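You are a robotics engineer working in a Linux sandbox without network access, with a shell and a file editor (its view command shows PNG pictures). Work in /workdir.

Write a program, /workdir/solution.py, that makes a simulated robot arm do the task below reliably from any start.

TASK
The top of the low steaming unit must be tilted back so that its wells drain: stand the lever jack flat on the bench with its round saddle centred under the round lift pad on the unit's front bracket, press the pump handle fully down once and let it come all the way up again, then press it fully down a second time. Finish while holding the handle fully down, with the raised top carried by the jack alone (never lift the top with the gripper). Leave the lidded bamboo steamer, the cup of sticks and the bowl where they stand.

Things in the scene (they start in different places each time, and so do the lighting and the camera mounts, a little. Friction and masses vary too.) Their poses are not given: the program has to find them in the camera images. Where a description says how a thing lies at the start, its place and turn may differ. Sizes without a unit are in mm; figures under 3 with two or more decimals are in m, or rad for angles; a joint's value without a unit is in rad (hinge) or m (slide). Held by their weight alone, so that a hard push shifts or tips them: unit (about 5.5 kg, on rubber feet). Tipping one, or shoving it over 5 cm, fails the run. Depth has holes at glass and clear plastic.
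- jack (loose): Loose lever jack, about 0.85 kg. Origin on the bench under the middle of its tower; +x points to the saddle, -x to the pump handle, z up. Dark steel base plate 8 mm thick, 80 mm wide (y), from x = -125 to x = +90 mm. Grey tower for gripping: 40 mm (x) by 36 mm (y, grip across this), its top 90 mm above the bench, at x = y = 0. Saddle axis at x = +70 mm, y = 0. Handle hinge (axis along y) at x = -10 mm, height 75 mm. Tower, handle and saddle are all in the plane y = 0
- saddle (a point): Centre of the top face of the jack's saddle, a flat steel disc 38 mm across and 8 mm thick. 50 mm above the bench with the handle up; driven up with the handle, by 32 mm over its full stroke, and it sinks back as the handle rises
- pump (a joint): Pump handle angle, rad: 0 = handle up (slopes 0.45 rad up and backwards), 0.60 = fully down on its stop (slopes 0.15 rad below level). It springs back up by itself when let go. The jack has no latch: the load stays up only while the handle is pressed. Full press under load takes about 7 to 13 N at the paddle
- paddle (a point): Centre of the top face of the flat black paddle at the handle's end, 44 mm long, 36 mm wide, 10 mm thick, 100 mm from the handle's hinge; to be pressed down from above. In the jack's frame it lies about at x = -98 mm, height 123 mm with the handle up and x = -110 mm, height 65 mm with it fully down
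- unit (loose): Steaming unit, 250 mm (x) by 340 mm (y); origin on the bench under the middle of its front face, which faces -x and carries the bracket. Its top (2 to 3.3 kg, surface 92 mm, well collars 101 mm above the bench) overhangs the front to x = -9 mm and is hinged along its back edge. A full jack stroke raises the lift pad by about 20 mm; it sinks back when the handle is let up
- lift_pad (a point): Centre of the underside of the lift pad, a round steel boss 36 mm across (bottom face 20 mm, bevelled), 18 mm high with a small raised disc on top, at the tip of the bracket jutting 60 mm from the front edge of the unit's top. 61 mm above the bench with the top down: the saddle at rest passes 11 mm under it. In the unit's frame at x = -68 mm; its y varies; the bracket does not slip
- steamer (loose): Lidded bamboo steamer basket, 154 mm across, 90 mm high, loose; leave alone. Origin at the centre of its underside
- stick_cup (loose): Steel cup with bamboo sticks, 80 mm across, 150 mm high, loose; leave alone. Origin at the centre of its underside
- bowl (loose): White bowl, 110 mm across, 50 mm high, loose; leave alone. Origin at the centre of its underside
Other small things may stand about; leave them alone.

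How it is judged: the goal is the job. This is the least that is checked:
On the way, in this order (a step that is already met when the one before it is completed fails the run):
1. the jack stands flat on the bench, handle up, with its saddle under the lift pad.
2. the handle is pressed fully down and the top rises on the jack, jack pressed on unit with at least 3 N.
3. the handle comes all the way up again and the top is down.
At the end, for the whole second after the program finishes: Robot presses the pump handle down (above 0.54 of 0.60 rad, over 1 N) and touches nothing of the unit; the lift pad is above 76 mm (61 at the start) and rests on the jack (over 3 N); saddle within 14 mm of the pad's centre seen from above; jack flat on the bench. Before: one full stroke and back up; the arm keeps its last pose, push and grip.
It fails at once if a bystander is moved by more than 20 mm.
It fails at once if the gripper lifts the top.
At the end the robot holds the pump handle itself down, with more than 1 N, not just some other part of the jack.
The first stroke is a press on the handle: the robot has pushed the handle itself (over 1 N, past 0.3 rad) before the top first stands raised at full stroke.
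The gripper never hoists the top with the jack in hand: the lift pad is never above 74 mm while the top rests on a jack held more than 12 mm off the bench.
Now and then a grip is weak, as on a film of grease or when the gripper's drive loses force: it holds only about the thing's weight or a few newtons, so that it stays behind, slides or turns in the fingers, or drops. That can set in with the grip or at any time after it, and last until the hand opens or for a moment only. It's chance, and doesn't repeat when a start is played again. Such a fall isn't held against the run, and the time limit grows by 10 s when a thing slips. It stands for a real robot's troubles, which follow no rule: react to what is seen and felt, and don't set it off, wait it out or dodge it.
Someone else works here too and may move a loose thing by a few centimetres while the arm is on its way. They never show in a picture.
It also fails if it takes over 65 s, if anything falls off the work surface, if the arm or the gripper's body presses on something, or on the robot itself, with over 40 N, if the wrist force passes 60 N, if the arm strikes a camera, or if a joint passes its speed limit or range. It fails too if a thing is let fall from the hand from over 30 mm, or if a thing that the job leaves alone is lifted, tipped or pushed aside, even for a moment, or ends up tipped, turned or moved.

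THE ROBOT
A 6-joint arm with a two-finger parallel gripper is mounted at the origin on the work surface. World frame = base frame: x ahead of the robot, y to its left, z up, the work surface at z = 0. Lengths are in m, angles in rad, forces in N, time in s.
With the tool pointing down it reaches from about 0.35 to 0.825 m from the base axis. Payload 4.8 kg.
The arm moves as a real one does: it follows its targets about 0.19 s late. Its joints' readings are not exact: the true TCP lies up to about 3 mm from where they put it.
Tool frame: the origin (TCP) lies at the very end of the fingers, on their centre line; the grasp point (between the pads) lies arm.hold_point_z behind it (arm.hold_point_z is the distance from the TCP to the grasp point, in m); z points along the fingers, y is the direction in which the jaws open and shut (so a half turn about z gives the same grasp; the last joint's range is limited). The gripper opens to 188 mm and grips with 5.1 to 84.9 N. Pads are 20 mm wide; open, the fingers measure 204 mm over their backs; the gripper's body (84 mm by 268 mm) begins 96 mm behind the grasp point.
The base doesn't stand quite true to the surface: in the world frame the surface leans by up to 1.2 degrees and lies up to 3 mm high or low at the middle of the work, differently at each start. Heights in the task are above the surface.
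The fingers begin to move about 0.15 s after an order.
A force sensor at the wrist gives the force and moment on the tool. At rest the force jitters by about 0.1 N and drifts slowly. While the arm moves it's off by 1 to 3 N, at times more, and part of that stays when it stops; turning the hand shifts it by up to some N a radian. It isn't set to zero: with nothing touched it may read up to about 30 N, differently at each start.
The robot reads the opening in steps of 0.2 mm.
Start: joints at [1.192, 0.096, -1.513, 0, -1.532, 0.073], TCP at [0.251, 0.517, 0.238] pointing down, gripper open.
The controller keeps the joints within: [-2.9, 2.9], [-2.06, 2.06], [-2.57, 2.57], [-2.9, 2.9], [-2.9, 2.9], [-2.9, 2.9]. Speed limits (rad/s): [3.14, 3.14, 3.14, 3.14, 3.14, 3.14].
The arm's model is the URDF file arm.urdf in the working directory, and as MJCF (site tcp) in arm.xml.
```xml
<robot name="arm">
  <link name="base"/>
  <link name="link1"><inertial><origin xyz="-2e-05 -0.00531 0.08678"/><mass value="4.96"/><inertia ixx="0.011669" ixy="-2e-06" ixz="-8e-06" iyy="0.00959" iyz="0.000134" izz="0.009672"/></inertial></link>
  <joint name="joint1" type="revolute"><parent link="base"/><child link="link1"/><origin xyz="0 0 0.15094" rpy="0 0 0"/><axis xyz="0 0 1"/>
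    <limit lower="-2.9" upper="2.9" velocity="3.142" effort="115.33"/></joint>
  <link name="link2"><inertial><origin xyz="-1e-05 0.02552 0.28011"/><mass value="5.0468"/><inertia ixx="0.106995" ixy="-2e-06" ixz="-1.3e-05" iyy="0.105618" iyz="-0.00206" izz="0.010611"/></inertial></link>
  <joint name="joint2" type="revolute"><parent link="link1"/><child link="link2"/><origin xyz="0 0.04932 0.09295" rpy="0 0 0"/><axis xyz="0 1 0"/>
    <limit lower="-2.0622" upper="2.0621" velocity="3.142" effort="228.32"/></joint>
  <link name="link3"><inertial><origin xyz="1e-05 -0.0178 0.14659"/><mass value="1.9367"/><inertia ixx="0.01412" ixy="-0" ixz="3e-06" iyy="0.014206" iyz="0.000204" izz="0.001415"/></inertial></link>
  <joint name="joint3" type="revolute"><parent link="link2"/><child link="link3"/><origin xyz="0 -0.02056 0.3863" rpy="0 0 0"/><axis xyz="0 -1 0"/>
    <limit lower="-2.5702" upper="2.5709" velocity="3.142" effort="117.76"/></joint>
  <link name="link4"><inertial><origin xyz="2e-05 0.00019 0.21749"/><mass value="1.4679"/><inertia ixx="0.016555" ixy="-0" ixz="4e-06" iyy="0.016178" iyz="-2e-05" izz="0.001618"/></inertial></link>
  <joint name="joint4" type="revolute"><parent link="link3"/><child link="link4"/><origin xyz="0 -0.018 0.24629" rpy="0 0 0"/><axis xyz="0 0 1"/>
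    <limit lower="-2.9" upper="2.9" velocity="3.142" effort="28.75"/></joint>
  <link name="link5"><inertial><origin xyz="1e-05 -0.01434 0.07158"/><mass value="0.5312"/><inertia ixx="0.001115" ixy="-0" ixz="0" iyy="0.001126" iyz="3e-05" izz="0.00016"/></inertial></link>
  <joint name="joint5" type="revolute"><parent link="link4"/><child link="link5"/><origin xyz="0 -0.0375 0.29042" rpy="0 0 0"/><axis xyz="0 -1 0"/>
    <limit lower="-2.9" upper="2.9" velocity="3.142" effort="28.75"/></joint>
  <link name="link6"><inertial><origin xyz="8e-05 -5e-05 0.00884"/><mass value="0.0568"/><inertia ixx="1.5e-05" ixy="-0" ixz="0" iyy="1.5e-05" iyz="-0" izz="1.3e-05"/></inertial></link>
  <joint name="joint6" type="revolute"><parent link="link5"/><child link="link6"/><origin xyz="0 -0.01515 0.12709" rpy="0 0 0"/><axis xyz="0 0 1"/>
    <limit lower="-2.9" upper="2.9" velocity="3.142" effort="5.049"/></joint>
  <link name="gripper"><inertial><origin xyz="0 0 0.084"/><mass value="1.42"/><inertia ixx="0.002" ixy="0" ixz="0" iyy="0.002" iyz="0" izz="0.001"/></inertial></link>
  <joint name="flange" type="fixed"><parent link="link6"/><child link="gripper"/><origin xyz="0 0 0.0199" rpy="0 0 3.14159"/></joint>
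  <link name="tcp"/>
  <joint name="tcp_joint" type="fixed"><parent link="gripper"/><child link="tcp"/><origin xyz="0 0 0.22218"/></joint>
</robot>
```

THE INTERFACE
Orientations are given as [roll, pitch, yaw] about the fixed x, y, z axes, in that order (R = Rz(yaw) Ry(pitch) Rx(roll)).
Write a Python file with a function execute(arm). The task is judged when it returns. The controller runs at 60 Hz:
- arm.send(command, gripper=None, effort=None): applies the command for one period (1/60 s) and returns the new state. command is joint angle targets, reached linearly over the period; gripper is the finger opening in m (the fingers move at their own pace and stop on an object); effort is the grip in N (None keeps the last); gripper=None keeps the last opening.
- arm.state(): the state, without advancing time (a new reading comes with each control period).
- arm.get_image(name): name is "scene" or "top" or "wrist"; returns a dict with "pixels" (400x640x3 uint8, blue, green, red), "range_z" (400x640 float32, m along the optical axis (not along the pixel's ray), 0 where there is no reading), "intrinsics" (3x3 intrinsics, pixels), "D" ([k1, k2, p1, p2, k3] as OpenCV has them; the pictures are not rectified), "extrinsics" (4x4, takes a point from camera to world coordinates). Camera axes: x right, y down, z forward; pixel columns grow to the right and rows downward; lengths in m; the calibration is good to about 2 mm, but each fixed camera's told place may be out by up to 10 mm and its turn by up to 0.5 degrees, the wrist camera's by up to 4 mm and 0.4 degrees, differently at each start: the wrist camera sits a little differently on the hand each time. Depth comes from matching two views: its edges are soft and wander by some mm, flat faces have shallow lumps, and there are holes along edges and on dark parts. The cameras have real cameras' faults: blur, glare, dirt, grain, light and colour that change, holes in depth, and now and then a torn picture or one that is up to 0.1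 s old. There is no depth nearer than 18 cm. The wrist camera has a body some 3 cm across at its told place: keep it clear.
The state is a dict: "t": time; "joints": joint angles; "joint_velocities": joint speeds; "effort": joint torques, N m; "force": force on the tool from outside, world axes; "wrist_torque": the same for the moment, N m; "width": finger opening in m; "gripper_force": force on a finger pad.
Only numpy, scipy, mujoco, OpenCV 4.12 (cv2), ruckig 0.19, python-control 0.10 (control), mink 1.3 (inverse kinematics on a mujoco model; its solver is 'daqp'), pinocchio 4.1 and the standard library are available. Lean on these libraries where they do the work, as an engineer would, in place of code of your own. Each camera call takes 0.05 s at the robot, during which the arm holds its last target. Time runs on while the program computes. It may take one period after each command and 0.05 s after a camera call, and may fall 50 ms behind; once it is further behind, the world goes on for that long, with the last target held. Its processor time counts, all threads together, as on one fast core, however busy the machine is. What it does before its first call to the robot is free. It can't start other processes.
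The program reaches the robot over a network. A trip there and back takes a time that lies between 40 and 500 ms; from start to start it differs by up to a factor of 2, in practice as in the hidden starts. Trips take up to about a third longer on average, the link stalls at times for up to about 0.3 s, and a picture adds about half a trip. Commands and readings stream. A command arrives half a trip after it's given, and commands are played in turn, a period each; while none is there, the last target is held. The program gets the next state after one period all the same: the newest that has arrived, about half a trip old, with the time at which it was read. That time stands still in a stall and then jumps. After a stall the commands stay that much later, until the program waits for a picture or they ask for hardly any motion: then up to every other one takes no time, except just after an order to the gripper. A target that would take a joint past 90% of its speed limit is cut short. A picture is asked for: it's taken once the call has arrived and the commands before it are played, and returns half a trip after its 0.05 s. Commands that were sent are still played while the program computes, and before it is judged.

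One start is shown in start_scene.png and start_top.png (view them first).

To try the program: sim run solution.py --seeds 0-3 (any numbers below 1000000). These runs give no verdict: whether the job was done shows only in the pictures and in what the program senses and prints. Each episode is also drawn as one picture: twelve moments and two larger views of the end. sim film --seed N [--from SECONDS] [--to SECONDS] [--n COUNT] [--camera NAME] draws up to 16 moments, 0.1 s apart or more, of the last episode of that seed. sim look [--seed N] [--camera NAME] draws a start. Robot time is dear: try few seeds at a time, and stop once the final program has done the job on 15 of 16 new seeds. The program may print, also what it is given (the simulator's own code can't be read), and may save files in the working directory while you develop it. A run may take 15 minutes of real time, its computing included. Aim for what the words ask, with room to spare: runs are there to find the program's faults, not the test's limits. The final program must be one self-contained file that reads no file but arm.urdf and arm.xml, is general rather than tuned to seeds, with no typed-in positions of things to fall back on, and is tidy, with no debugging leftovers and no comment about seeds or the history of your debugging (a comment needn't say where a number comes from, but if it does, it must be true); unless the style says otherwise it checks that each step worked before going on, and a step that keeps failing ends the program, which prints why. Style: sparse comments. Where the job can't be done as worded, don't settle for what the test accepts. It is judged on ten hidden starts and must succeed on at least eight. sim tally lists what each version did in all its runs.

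View /workdir/start_scene.png

View /workdir/start_top.png

```bash
cd /workdir; ls -la; cat arm.xml; sim --help; nproc
```

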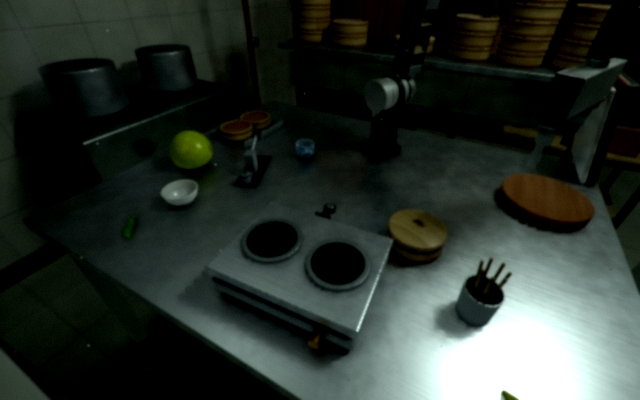

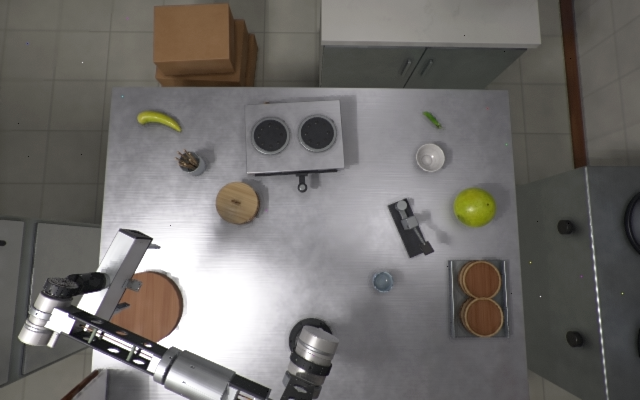

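```text
total 568
drwxr-xr-x  3 agent agent   4096 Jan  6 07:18 .
drwxr-xr-x 23 root  root    4096 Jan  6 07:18 ..
-rw-r--r--  1 agent agent   3037 Jan  1  1970 arm.urdf
-rw-r--r--  1 agent agent   2080 Jan  1  1970 arm.xml
drwxr-xr-x  2 agent agent   4096 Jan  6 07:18 pics
-rw-r--r--  1 agent agent 265911 Jan  1  1970 start_scene.png
-rw-r--r--  1 agent agent 291998 Jan  1  1970 start_top.png
<mujoco model="arm">
  <compiler angle="radian" eulerseq="XYZ"/>
  <worldbody>
    <body name="link1" pos="0 0 0.15094" euler="0 0 0">
      <joint name="joint1" axis="0 0 1" range="-2.9 2.9" armature="0.594"/>
      <inertial pos="-2e-05 -0.00531 0.08678" mass="4.96" fullinertia="0.011669 0.00959 0.009672 -2e-06 -8e-06 0.000134"/>
      <body name="link2" pos="0 0.04932 0.09295" euler="0 0 0">
        <joint name="joint2" axis="0 1 0" range="-2.0622 2.0621" armature="1.31"/>
        <inertial pos="-1e-05 0.02552 0.28011" mass="5.0468" fullinertia="0.106995 0.105618 0.010611 -2e-06 -1.3e-05 -0.00206"/>
        <body name="link3" pos="0 -0.02056 0.3863" euler="0 0 0">
          <joint name="joint3" axis="0 -1 0" range="-2.5702 2.5709" armature="0.486"/>
          <inertial pos="1e-05 -0.0178 0.14659" mass="1.9367" fullinertia="0.01412 0.014206 0.001415 -0 3e-06 0.000204"/>
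          <body name="link4" pos="0 -0.018 0.24629" euler="0 0 0">
            <joint name="joint4" axis="0 0 1" range="-2.9 2.9" armature="0.0469"/>
            <inertial pos="2e-05 0.00019 0.21749" mass="1.4679" fullinertia="0.016555 0.016178 0.001618 -0 4e-06 -2e-05"/>
            <body name="link5" pos="0 -0.0375 0.29042" euler="0 0 0">
              <joint name="joint5" axis="0 -1 0" range="-2.9 2.9" armature="0.0458"/>
              <inertial pos="1e-05 -0.01434 0.07158" mass="0.5312" fullinertia="0.001115 0.001126 0.00016 -0 0 3e-05"/>
              <body name="link6" pos="0 -0.01515 0.12709" euler="0 0 0">
                <joint name="joint6" axis="0 0 1" range="-2.9 2.9" armature="0.00761"/>
                <inertial pos="8e-05 -5e-05 0.00884" mass="0.0568" fullinertia="1.5e-05 1.5e-05 1.3e-05 -0 0 -0"/>
                <body name="gripper" pos="0 0 0.0199" euler="0 0 3.14159">
                  <inertial pos="0 0 0.084" mass="1.42" diaginertia="0.002 0.002 0.001"/>
                  <site name="tcp" pos="0 0 0.22218"/>
                </body>
              </body>
            </body>
          </body>
        </body>
      </body>
    </body>
  </worldbody>
</mujoco>usage: sim [-h] {run,look,film,tally} ...

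positional arguments:
  {run,look,film,tally}

options:
  -h, --help            show this help message and exit
4
```

```bash
cd /workdir; sim run --help; sim look --help; sim film --help; for s in 1 2 3 4 5 6; do sim look --seed $s --camera top; done; ls pics; python -c "import matplotlib; print(matplotlib.__version__)"
```

```text
usage: sim run [-h] [--seeds SEEDS] [--film] program

positional arguments:
  program

options:
  -h, --help     show this help message and exit
  --seeds SEEDS
  --film
usage: sim look [-h] [--seed SEED] [--camera CAMERA]

options:
  -h, --help       show this help message and exit
  --seed SEED
  --camera CAMERA
usage: sim film [-h] [--seed SEED] [--from START] [--to STOP] [--n N]
                [--camera CAMERA]

options:
  -h, --help       show this help message and exit
  --seed SEED
  --from START
  --to STOP
  --n N
  --camera CAMERA
picture: /workdir/pics/look_1.png
picture: /workdir/pics/look_2.png
picture: /workdir/pics/look_3.png
picture: /workdir/pics/look_4.png
picture: /workdir/pics/look_5.png
picture: /workdir/pics/look_6.png
look_1.png
look_2.png
look_3.png
look_4.png
look_5.png
look_6.png
3.11.2
```

```bash
cd /workdir; python -c "
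import cv2,numpy as np
im=[cv2.imread(f'pics/look_{s}.png') for s in range(1,7)]
print(im[0].shape)
im=[cv2.resize(i,(640,400)) for i in im]
cv2.imwrite('m.png',np.vstack([np.hstack(im[i:i+2]) for i in (0,2,4)]))"
```

View /workdir/m.png

```text
(400, 640, 3)
```

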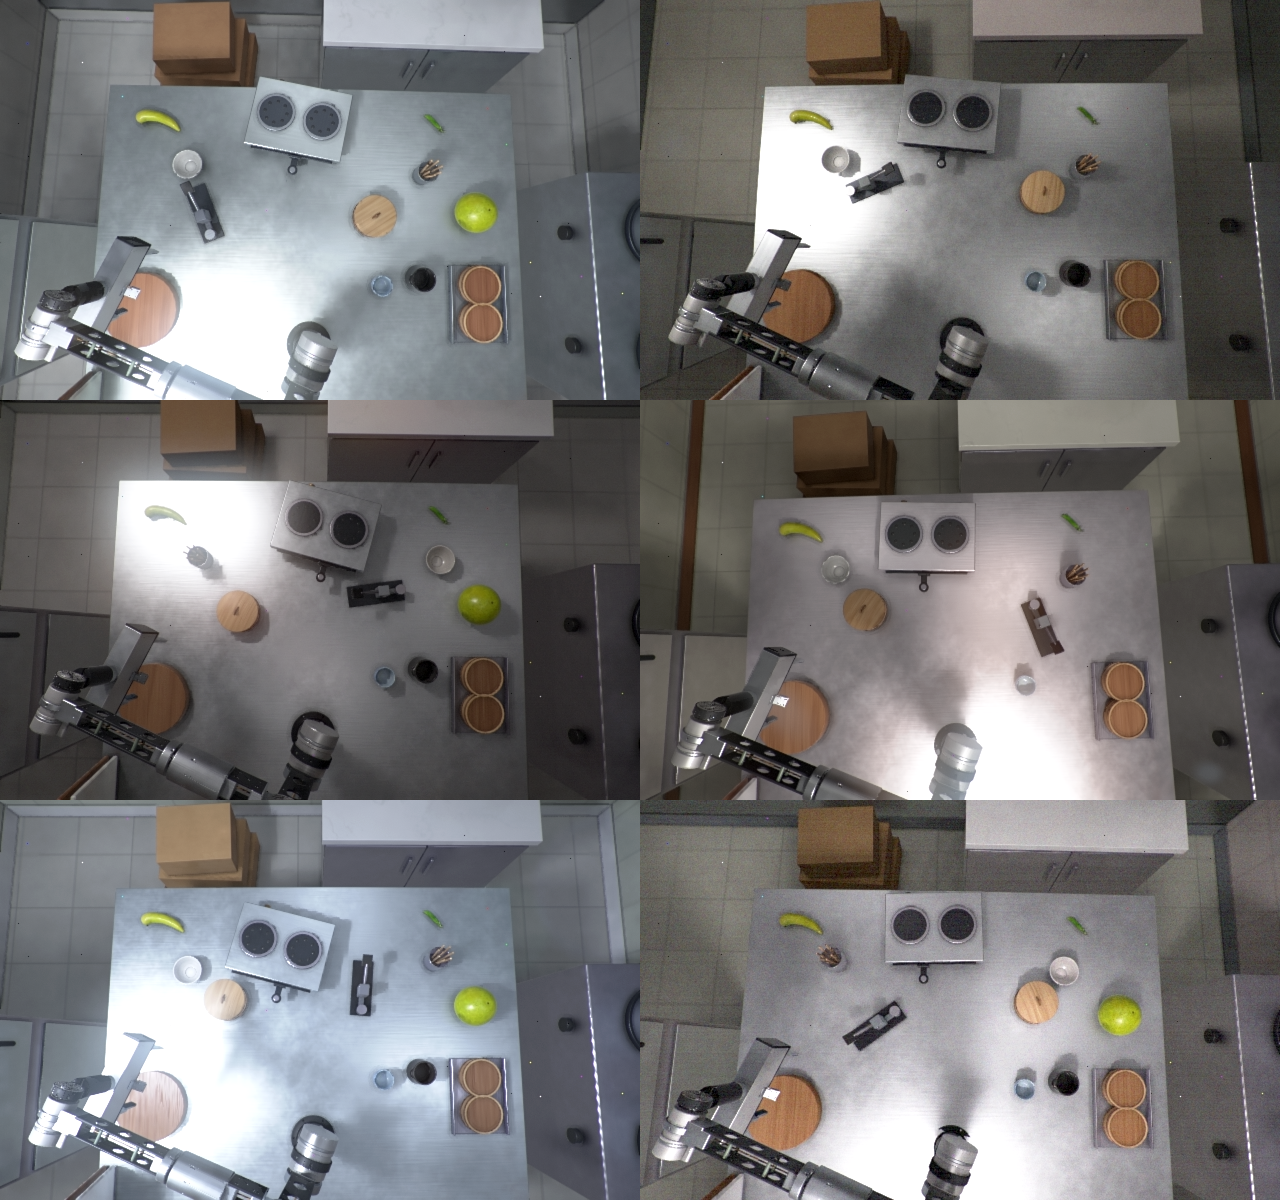

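```bash
cd /workdir; mkdir -p d; cat > probe.py <<'E'
import numpy as np, pickle, time
def execute(arm):
    s=arm.state(); print(s, arm.hold_point_z, [a for a in dir(arm) if not a.startswith('_')])
    out={'s':s}
    for n in ('top','scene','wrist'):
        out[n]=[]
        for k in range(2):
            im=arm.get_image(n); out[n].append(im); print(n,arm.state()['t'])
        print({k:v for k,v in im.items() if k not in('pixels','range_z')})
    pickle.dump(out,open('d/p%d.pkl'%(abs(s['force'][0])*1000),'wb'))
E
sim run probe.py --seeds 1-3; ls d
```

```text
seed 1: ran (2.07 s)
  peaks (forces smoothed over 0.04 s; joint_speed as a share of its limit): {'wrist_N': 0.2, 'joint_speed': 0.0}
  printed:
    {'t': 0.0, 'joints': array([ 1.19552893,  0.09649423, -1.5198299 ,  0.00440415, -1.52885203,
            0.07340825]), 'joint_velocities': array([ 0.00118892, -0.00060177, -0.00116971,  0.00114069,  0.00119932,
            0.0009416 ]), 'effort': array([-3.45888987e-01, -3.43545675e+01,  1.95636183e+01, -1.20063701e+00,
            4.80379724e-02,  3.12381810e-02]), 'force': array([ 0.58481446, -4.03008106, -1.78895702]), 'wrist_torque': array([-0.03291895,  0.02353103, -0.04813131]), 'gripper_force': 0.0, 'width': 0.188183} 0.0115 ['PlanningError', 'get_image', 'hold_point_z', 'send', 'state']
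    top 0.1
    top 0.2333
    {'intrinsics': array([[361.75833333,   0.        , 316.23333333],
           [  0.        , 361.30833333, 201.15      ],
           [  0.        ,   0.        ,   1.        ]]), 'D': array([-0.05518,  0.06231, -0.00017,  0.00153, -0.02112]), 'extrinsics': array([[ 0.01476228, -0.99448728,  0.10381291,  0.37424735],
           [-0.99966632, -0.01688023, -0.0195527 ,  0.01711469],
           [ 0.02119729, -0.10348963, -0.99440463,  1.35311209],
           [ 0.        ,  0.        ,  0.        ,  1.        ]])}
    scene 0.3583
    scene 0.4917
    {'intrinsics': array([[293.46666667,   0.        , 327.03333333],
           [  0.        , 293.46666667, 193.56666667],
           [  0.        ,   0.        ,   1.        ]]), 'D': array([0., 0., 0., 0., 0.]), 'extrinsics': array([[-0.44473015,  0.54614108, -0.70989085,  1.15008788],
           [ 0.89562143,  0.26338283, -0.35845745,  0.30393825],
           [-0.00879528, -0.79521029, -0.60626994,  0.61051682],
           [ 0.        ,  0.        ,  0.        ,  1.        ]])}
    wrist 0.6167
    wrist 0.75
    {'intrinsics': array([[427.18,   0.  , 321.37],
           [  0.  , 427.18, 211.75],
           [  0.  ,   0.  ,   1.  ]]), 'D': array([0.1505, 0.    , 0.    , 0.    , 0.    ]), 'extrinsics': array([[ 0.90029059, -0.42502752, -0.09395993,  0.27225678],
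           [-0.43527589, -0.88073984, -0.18663397,  0.57934787],
           [-0.00342968,  0.2089233 , -0.97792601,  0.43626454],
           [ 0.        ,  0.        ,  0.        ,  1.        ]])}
seed 2: ran (1.97 s)
  peaks (forces smoothed over 0.04 s; joint_speed as a share of its limit): {'wrist_N': 0.05, 'joint_speed': 0.0}
  printed:
    {'t': 0.0, 'joints': array([ 1.19148244,  0.09647241, -1.51322136,  0.00463418, -1.52872008,
            0.0732966 ]), 'joint_velocities': array([-1.48638055e-05, -1.03315297e-03,  1.61683468e-03,  7.22169027e-04,
            1.00234857e-03, -8.16580030e-04]), 'effort': array([ 1.83142992e-02, -3.51272844e+01,  2.57526667e+01, -1.25367599e+00,
           -2.29014350e-01, -2.41848538e-02]), 'force': array([-0.16661086, -1.46809849, -5.96817204]), 'wrist_torque': array([ 0.05912568,  0.07861065, -0.01952776]), 'gripper_force': 0.0, 'width': 0.188183} 0.0115 ['PlanningError', 'get_image', 'hold_point_z', 'send', 'state']
    top 0.0917
    top 0.2
    {'intrinsics': array([[361.75833333,   0.        , 316.23333333],
           [  0.        , 361.30833333, 201.15      ],
           [  0.        ,   0.        ,   1.        ]]), 'D': array([-0.05518,  0.06231, -0.00017,  0.00153, -0.02112]), 'extrinsics': array([[ 0.00185599, -0.99282085,  0.11959648,  0.34840235],
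           [-0.99909292,  0.00324699,  0.0424593 , -0.03375391],
           [-0.04254281, -0.1195668 , -0.99191426,  1.35514132],
           [ 0.        ,  0.        ,  0.        ,  1.        ]])}
    scene 0.3167
    scene 0.425
    {'intrinsics': array([[293.46666667,   0.        , 327.03333333],
           [  0.        , 293.46666667, 193.56666667],
           [  0.        ,   0.        ,   1.        ]]), 'D': array([0., 0., 0., 0., 0.]), 'extrinsics': array([[-0.44905055,  0.52819193, -0.72067114,  1.12306158],
           [ 0.89300342,  0.29236288, -0.34215323,  0.3022255 ],
           [ 0.02997491, -0.79720589, -0.60296292,  0.62137384],
           [ 0.        ,  0.        ,  0.        ,  1.        ]])}
    wrist 0.5333
    wrist 0.65
    {'intrinsics': array([[427.18,   0.  , 321.37],
           [  0.  , 427.18, 211.75],
           [  0.  ,   0.  ,   1.  ]]), 'D': array([0.1505, 0.    , 0.    , 0.    , 0.    ]), 'extrinsics': array([[ 0.89855083, -0.42903987, -0.09236447,  0.27508352],
           [-0.43885019, -0.88035925, -0.17993919,  0.57944517],
           [-0.00411283,  0.20221867, -0.97933176,  0.44032184],
           [ 0.        ,  0.        ,  0.        ,  1.        ]])}
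seed 3: ran (2.13 s)
  peaks (forces smoothed over 0.04 s; joint_speed as a share of its limit): {'wrist_N': 1.98, 'joint_speed': 0.01}
  printed:
    {'t': 0.0, 'joints': array([ 1.18832854,  0.10099529, -1.51935242,  0.00455745, -1.52802782,
            0.07298678]), 'joint_velocities': array([-0.0016195 , -0.00645423,  0.00866175, -0.00376913,  0.0006316 ,
           -0.00107884]), 'effort': array([ 4.12366403e-01, -2.28688932e+01,  1.92604537e+01, -1.16625456e+00,
           -2.95766812e-02, -4.54709782e-03]), 'force': array([1.97963093, 0.05032194, 0.29870987]), 'wrist_torque': array([-0.00533506, -0.02560204, -0.00665831]), 'gripper_force': 0.0, 'width': 0.188183} 0.0115 ['PlanningError', 'get_image', 'hold_point_z', 'send', 'state']
    top 0.1167
    top 0.25
    {'intrinsics': array([[361.75833333,   0.        , 316.23333333],
           [  0.        , 361.30833333, 201.15      ],
           [  0.        ,   0.        ,   1.        ]]), 'D': array([-0.05518,  0.06231, -0.00017,  0.00153, -0.02112]), 'extrinsics': array([[ 0.01426688, -0.99495491,  0.0993035 ,  0.35462566],
           [-0.99985364, -0.01325788,  0.01081334, -0.02747535],
           [-0.00944223, -0.09944323, -0.99499844,  1.38249609],
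           [ 0.        ,  0.        ,  0.        ,  1.        ]])}
    scene 0.3917
    scene 0.5333
    {'intrinsics': array([[293.46666667,   0.        , 327.03333333],
           [  0.        , 293.46666667, 193.56666667],
           [  0.        ,   0.        ,   1.        ]]), 'D': array([0., 0., 0., 0., 0.]), 'extrinsics': array([[-0.45684325,  0.53153994, -0.71327381,  1.13139226],
           [ 0.88949497,  0.26427578, -0.37276939,  0.30871164],
           [-0.00964082, -0.80475064, -0.59353471,  0.62741357],
           [ 0.        ,  0.        ,  0.        ,  1.        ]])}
    wrist 0.6667
    wrist 0.8083
    {'intrinsics': array([[427.18,   0.  , 321.37],
           [  0.  , 427.18, 211.75],
           [  0.  ,   0.  ,   1.  ]]), 'D': array([0.1505, 0.    , 0.    , 0.    , 0.    ]), 'extrinsics': array([[ 0.89725376, -0.43076115, -0.09685311,  0.27683751],
           [-0.441503  , -0.87700755, -0.18955966,  0.57836348],
           [-0.00328597,  0.21284405, -0.97708066,  0.43325548],
           [ 0.        ,  0.        ,  0.        ,  1.        ]])}
3 run
p166.pkl
p1979.pkl
p584.pkl
```

```bash
cd /workdir; cat > u.py <<'E'
import numpy as np, cv2, pickle, mujoco
import matplotlib; matplotlib.use('Agg'); import matplotlib.pyplot as plt
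np.set_printoptions(precision=4,suppress=True,linewidth=160)
M=mujoco.MjModel.from_xml_path('arm.xml'); Dd=mujoco.MjData(M)
def fk(q):
    Dd.qpos[:]=q; mujoco.mj_kinematics(M,Dd); T=np.eye(4); T[:3,:3]=Dd.site_xmat[0].reshape(3,3); T[:3,3]=Dd.site_xpos[0]; return T
def cloud(im):
    h,w=im['range_z'].shape
    uv=np.stack(np.meshgrid(np.arange(w),np.arange(h)),-1).reshape(-1,1,2).astype(np.float32)
    n=cv2.undistortPoints(uv,im['intrinsics'],np.array(im['D'])).reshape(h,w,2)
    z=im['range_z']; P=np.dstack([n*z[...,None],z]); E=im['extrinsics']
    W=P@E[:3,:3].T+E[:3,3]; W[z==0]=np.nan; return W
E
python -c "
from u import *
f,a=plt.subplots(3,3,figsize=(20,13))
for i,n in enumerate(['584','166','1979']):
    d=pickle.load(open(f'd/p{n}.pkl','rb'))
    T=fk(d['s']['joints']); print(T); print(np.linalg.inv(T)@d['wrist'][0]['extrinsics'])
    W=cloud(d['top'][0]); a[i,0].imshow(W[60:320,100:540,2],vmin=-.02,vmax=.15,cmap='turbo')
    W=cloud(d['wrist'][0]); a[i,1].imshow(W[...,2],vmin=-.02,vmax=.15,cmap='turbo')
    a[i,2].imshow(d['wrist'][0]['pixels'][...,::-1])
plt.tight_layout(); plt.savefig('m.png',dpi=90)"
```

View /workdir/m.png

```text
[[ 0.4339  0.9009 -0.0054  0.2471]
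 [ 0.9009 -0.4339 -0.0017  0.5175]
 [-0.0039 -0.0041 -1.      0.2346]
 [ 0.      0.      0.      1.    ]]
[[-0.0015 -0.9787 -0.2051  0.0659]
 [ 1.     -0.0016  0.0004 -0.005 ]
 [-0.0007 -0.2051  0.9787 -0.2019]
 [ 0.      0.      0.      1.    ]]
[[ 0.4375  0.8992 -0.0031  0.2501]
 [ 0.8992 -0.4375  0.0047  0.519 ]
 [ 0.0028 -0.0049 -1.      0.2381]
 [ 0.      0.      0.      1.    ]]
[[-0.0015 -0.9788 -0.205   0.0659]
 [ 1.     -0.0017  0.0004 -0.005 ]
 [-0.0007 -0.205   0.9788 -0.202 ]
 [ 0.      0.      0.      1.    ]]
[[ 0.44    0.898  -0.0068  0.251 ]
 [ 0.898  -0.4401 -0.0046  0.5161]
 [-0.0071 -0.004  -1.      0.2322]
 [ 0.      0.      0.      1.    ]]
[[-0.0016 -0.9785 -0.2061  0.0659]
 [ 1.     -0.0017  0.0004 -0.005 ]
 [-0.0007 -0.2061  0.9785 -0.2013]
 [ 0.      0.      0.      1.    ]]
```

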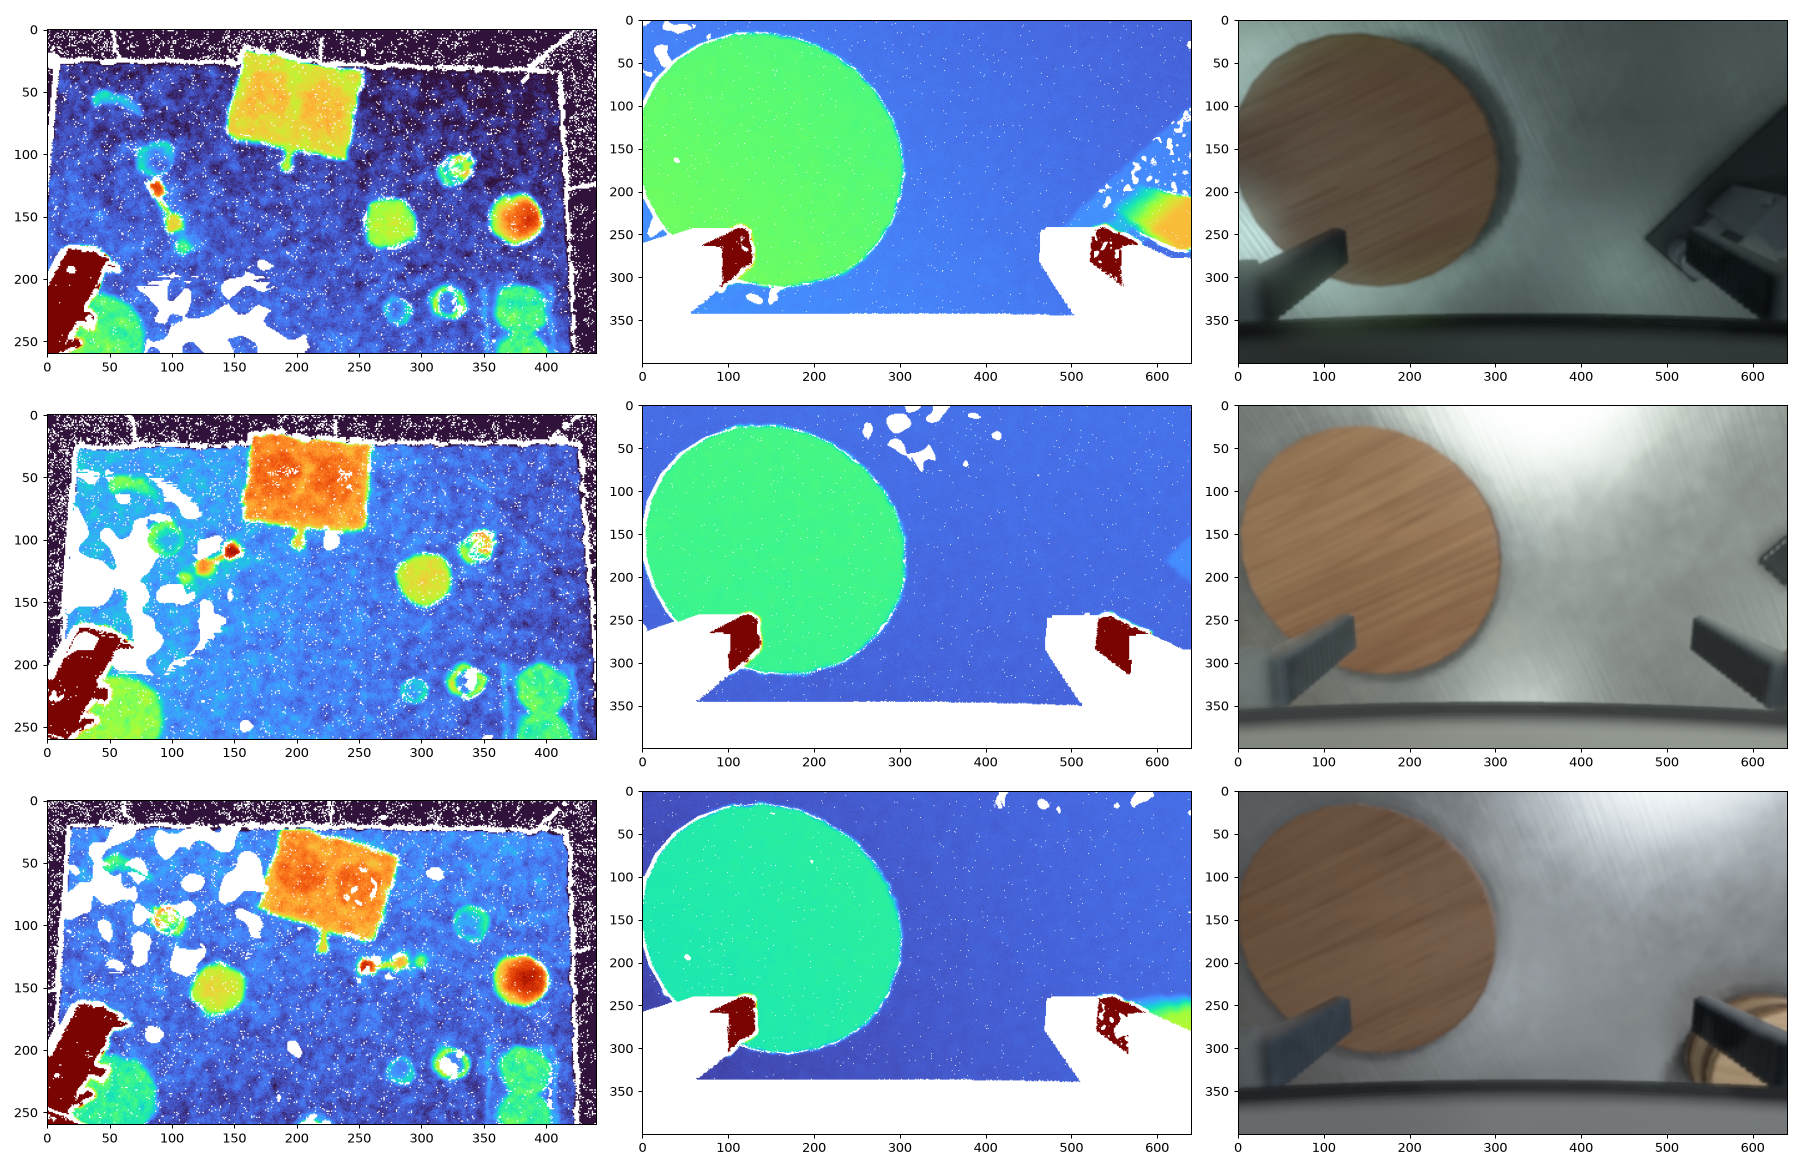

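```bash
cd /workdir; python -c "
from u import *
from scipy import ndimage as ni
f,a=plt.subplots(3,2,figsize=(20,18))
for i,n in enumerate(['584','166','1979']):
    d=pickle.load(open(f'd/p{n}.pkl','rb'))
    for j,c in enumerate(['top','scene']):
        P=np.vstack([cloud(x).reshape(-1,3) for x in d[c]]); P=P[np.isfinite(P[:,0])]
        P=P[(P[:,0]>.1)&(P[:,0]<.95)&(abs(P[:,1])<.65)&(P[:,2]>-.05)&(P[:,2]<.2)]
        P=P[np.argsort(P[:,2])]
        a[i,j].scatter(-P[:,1],P[:,0],c=P[:,2],s=3,vmin=-.02,vmax=.15,cmap='turbo');a[i,j].set_aspect(1)
plt.tight_layout(); plt.savefig('m.png',dpi=85)"
```

View /workdir/m.png

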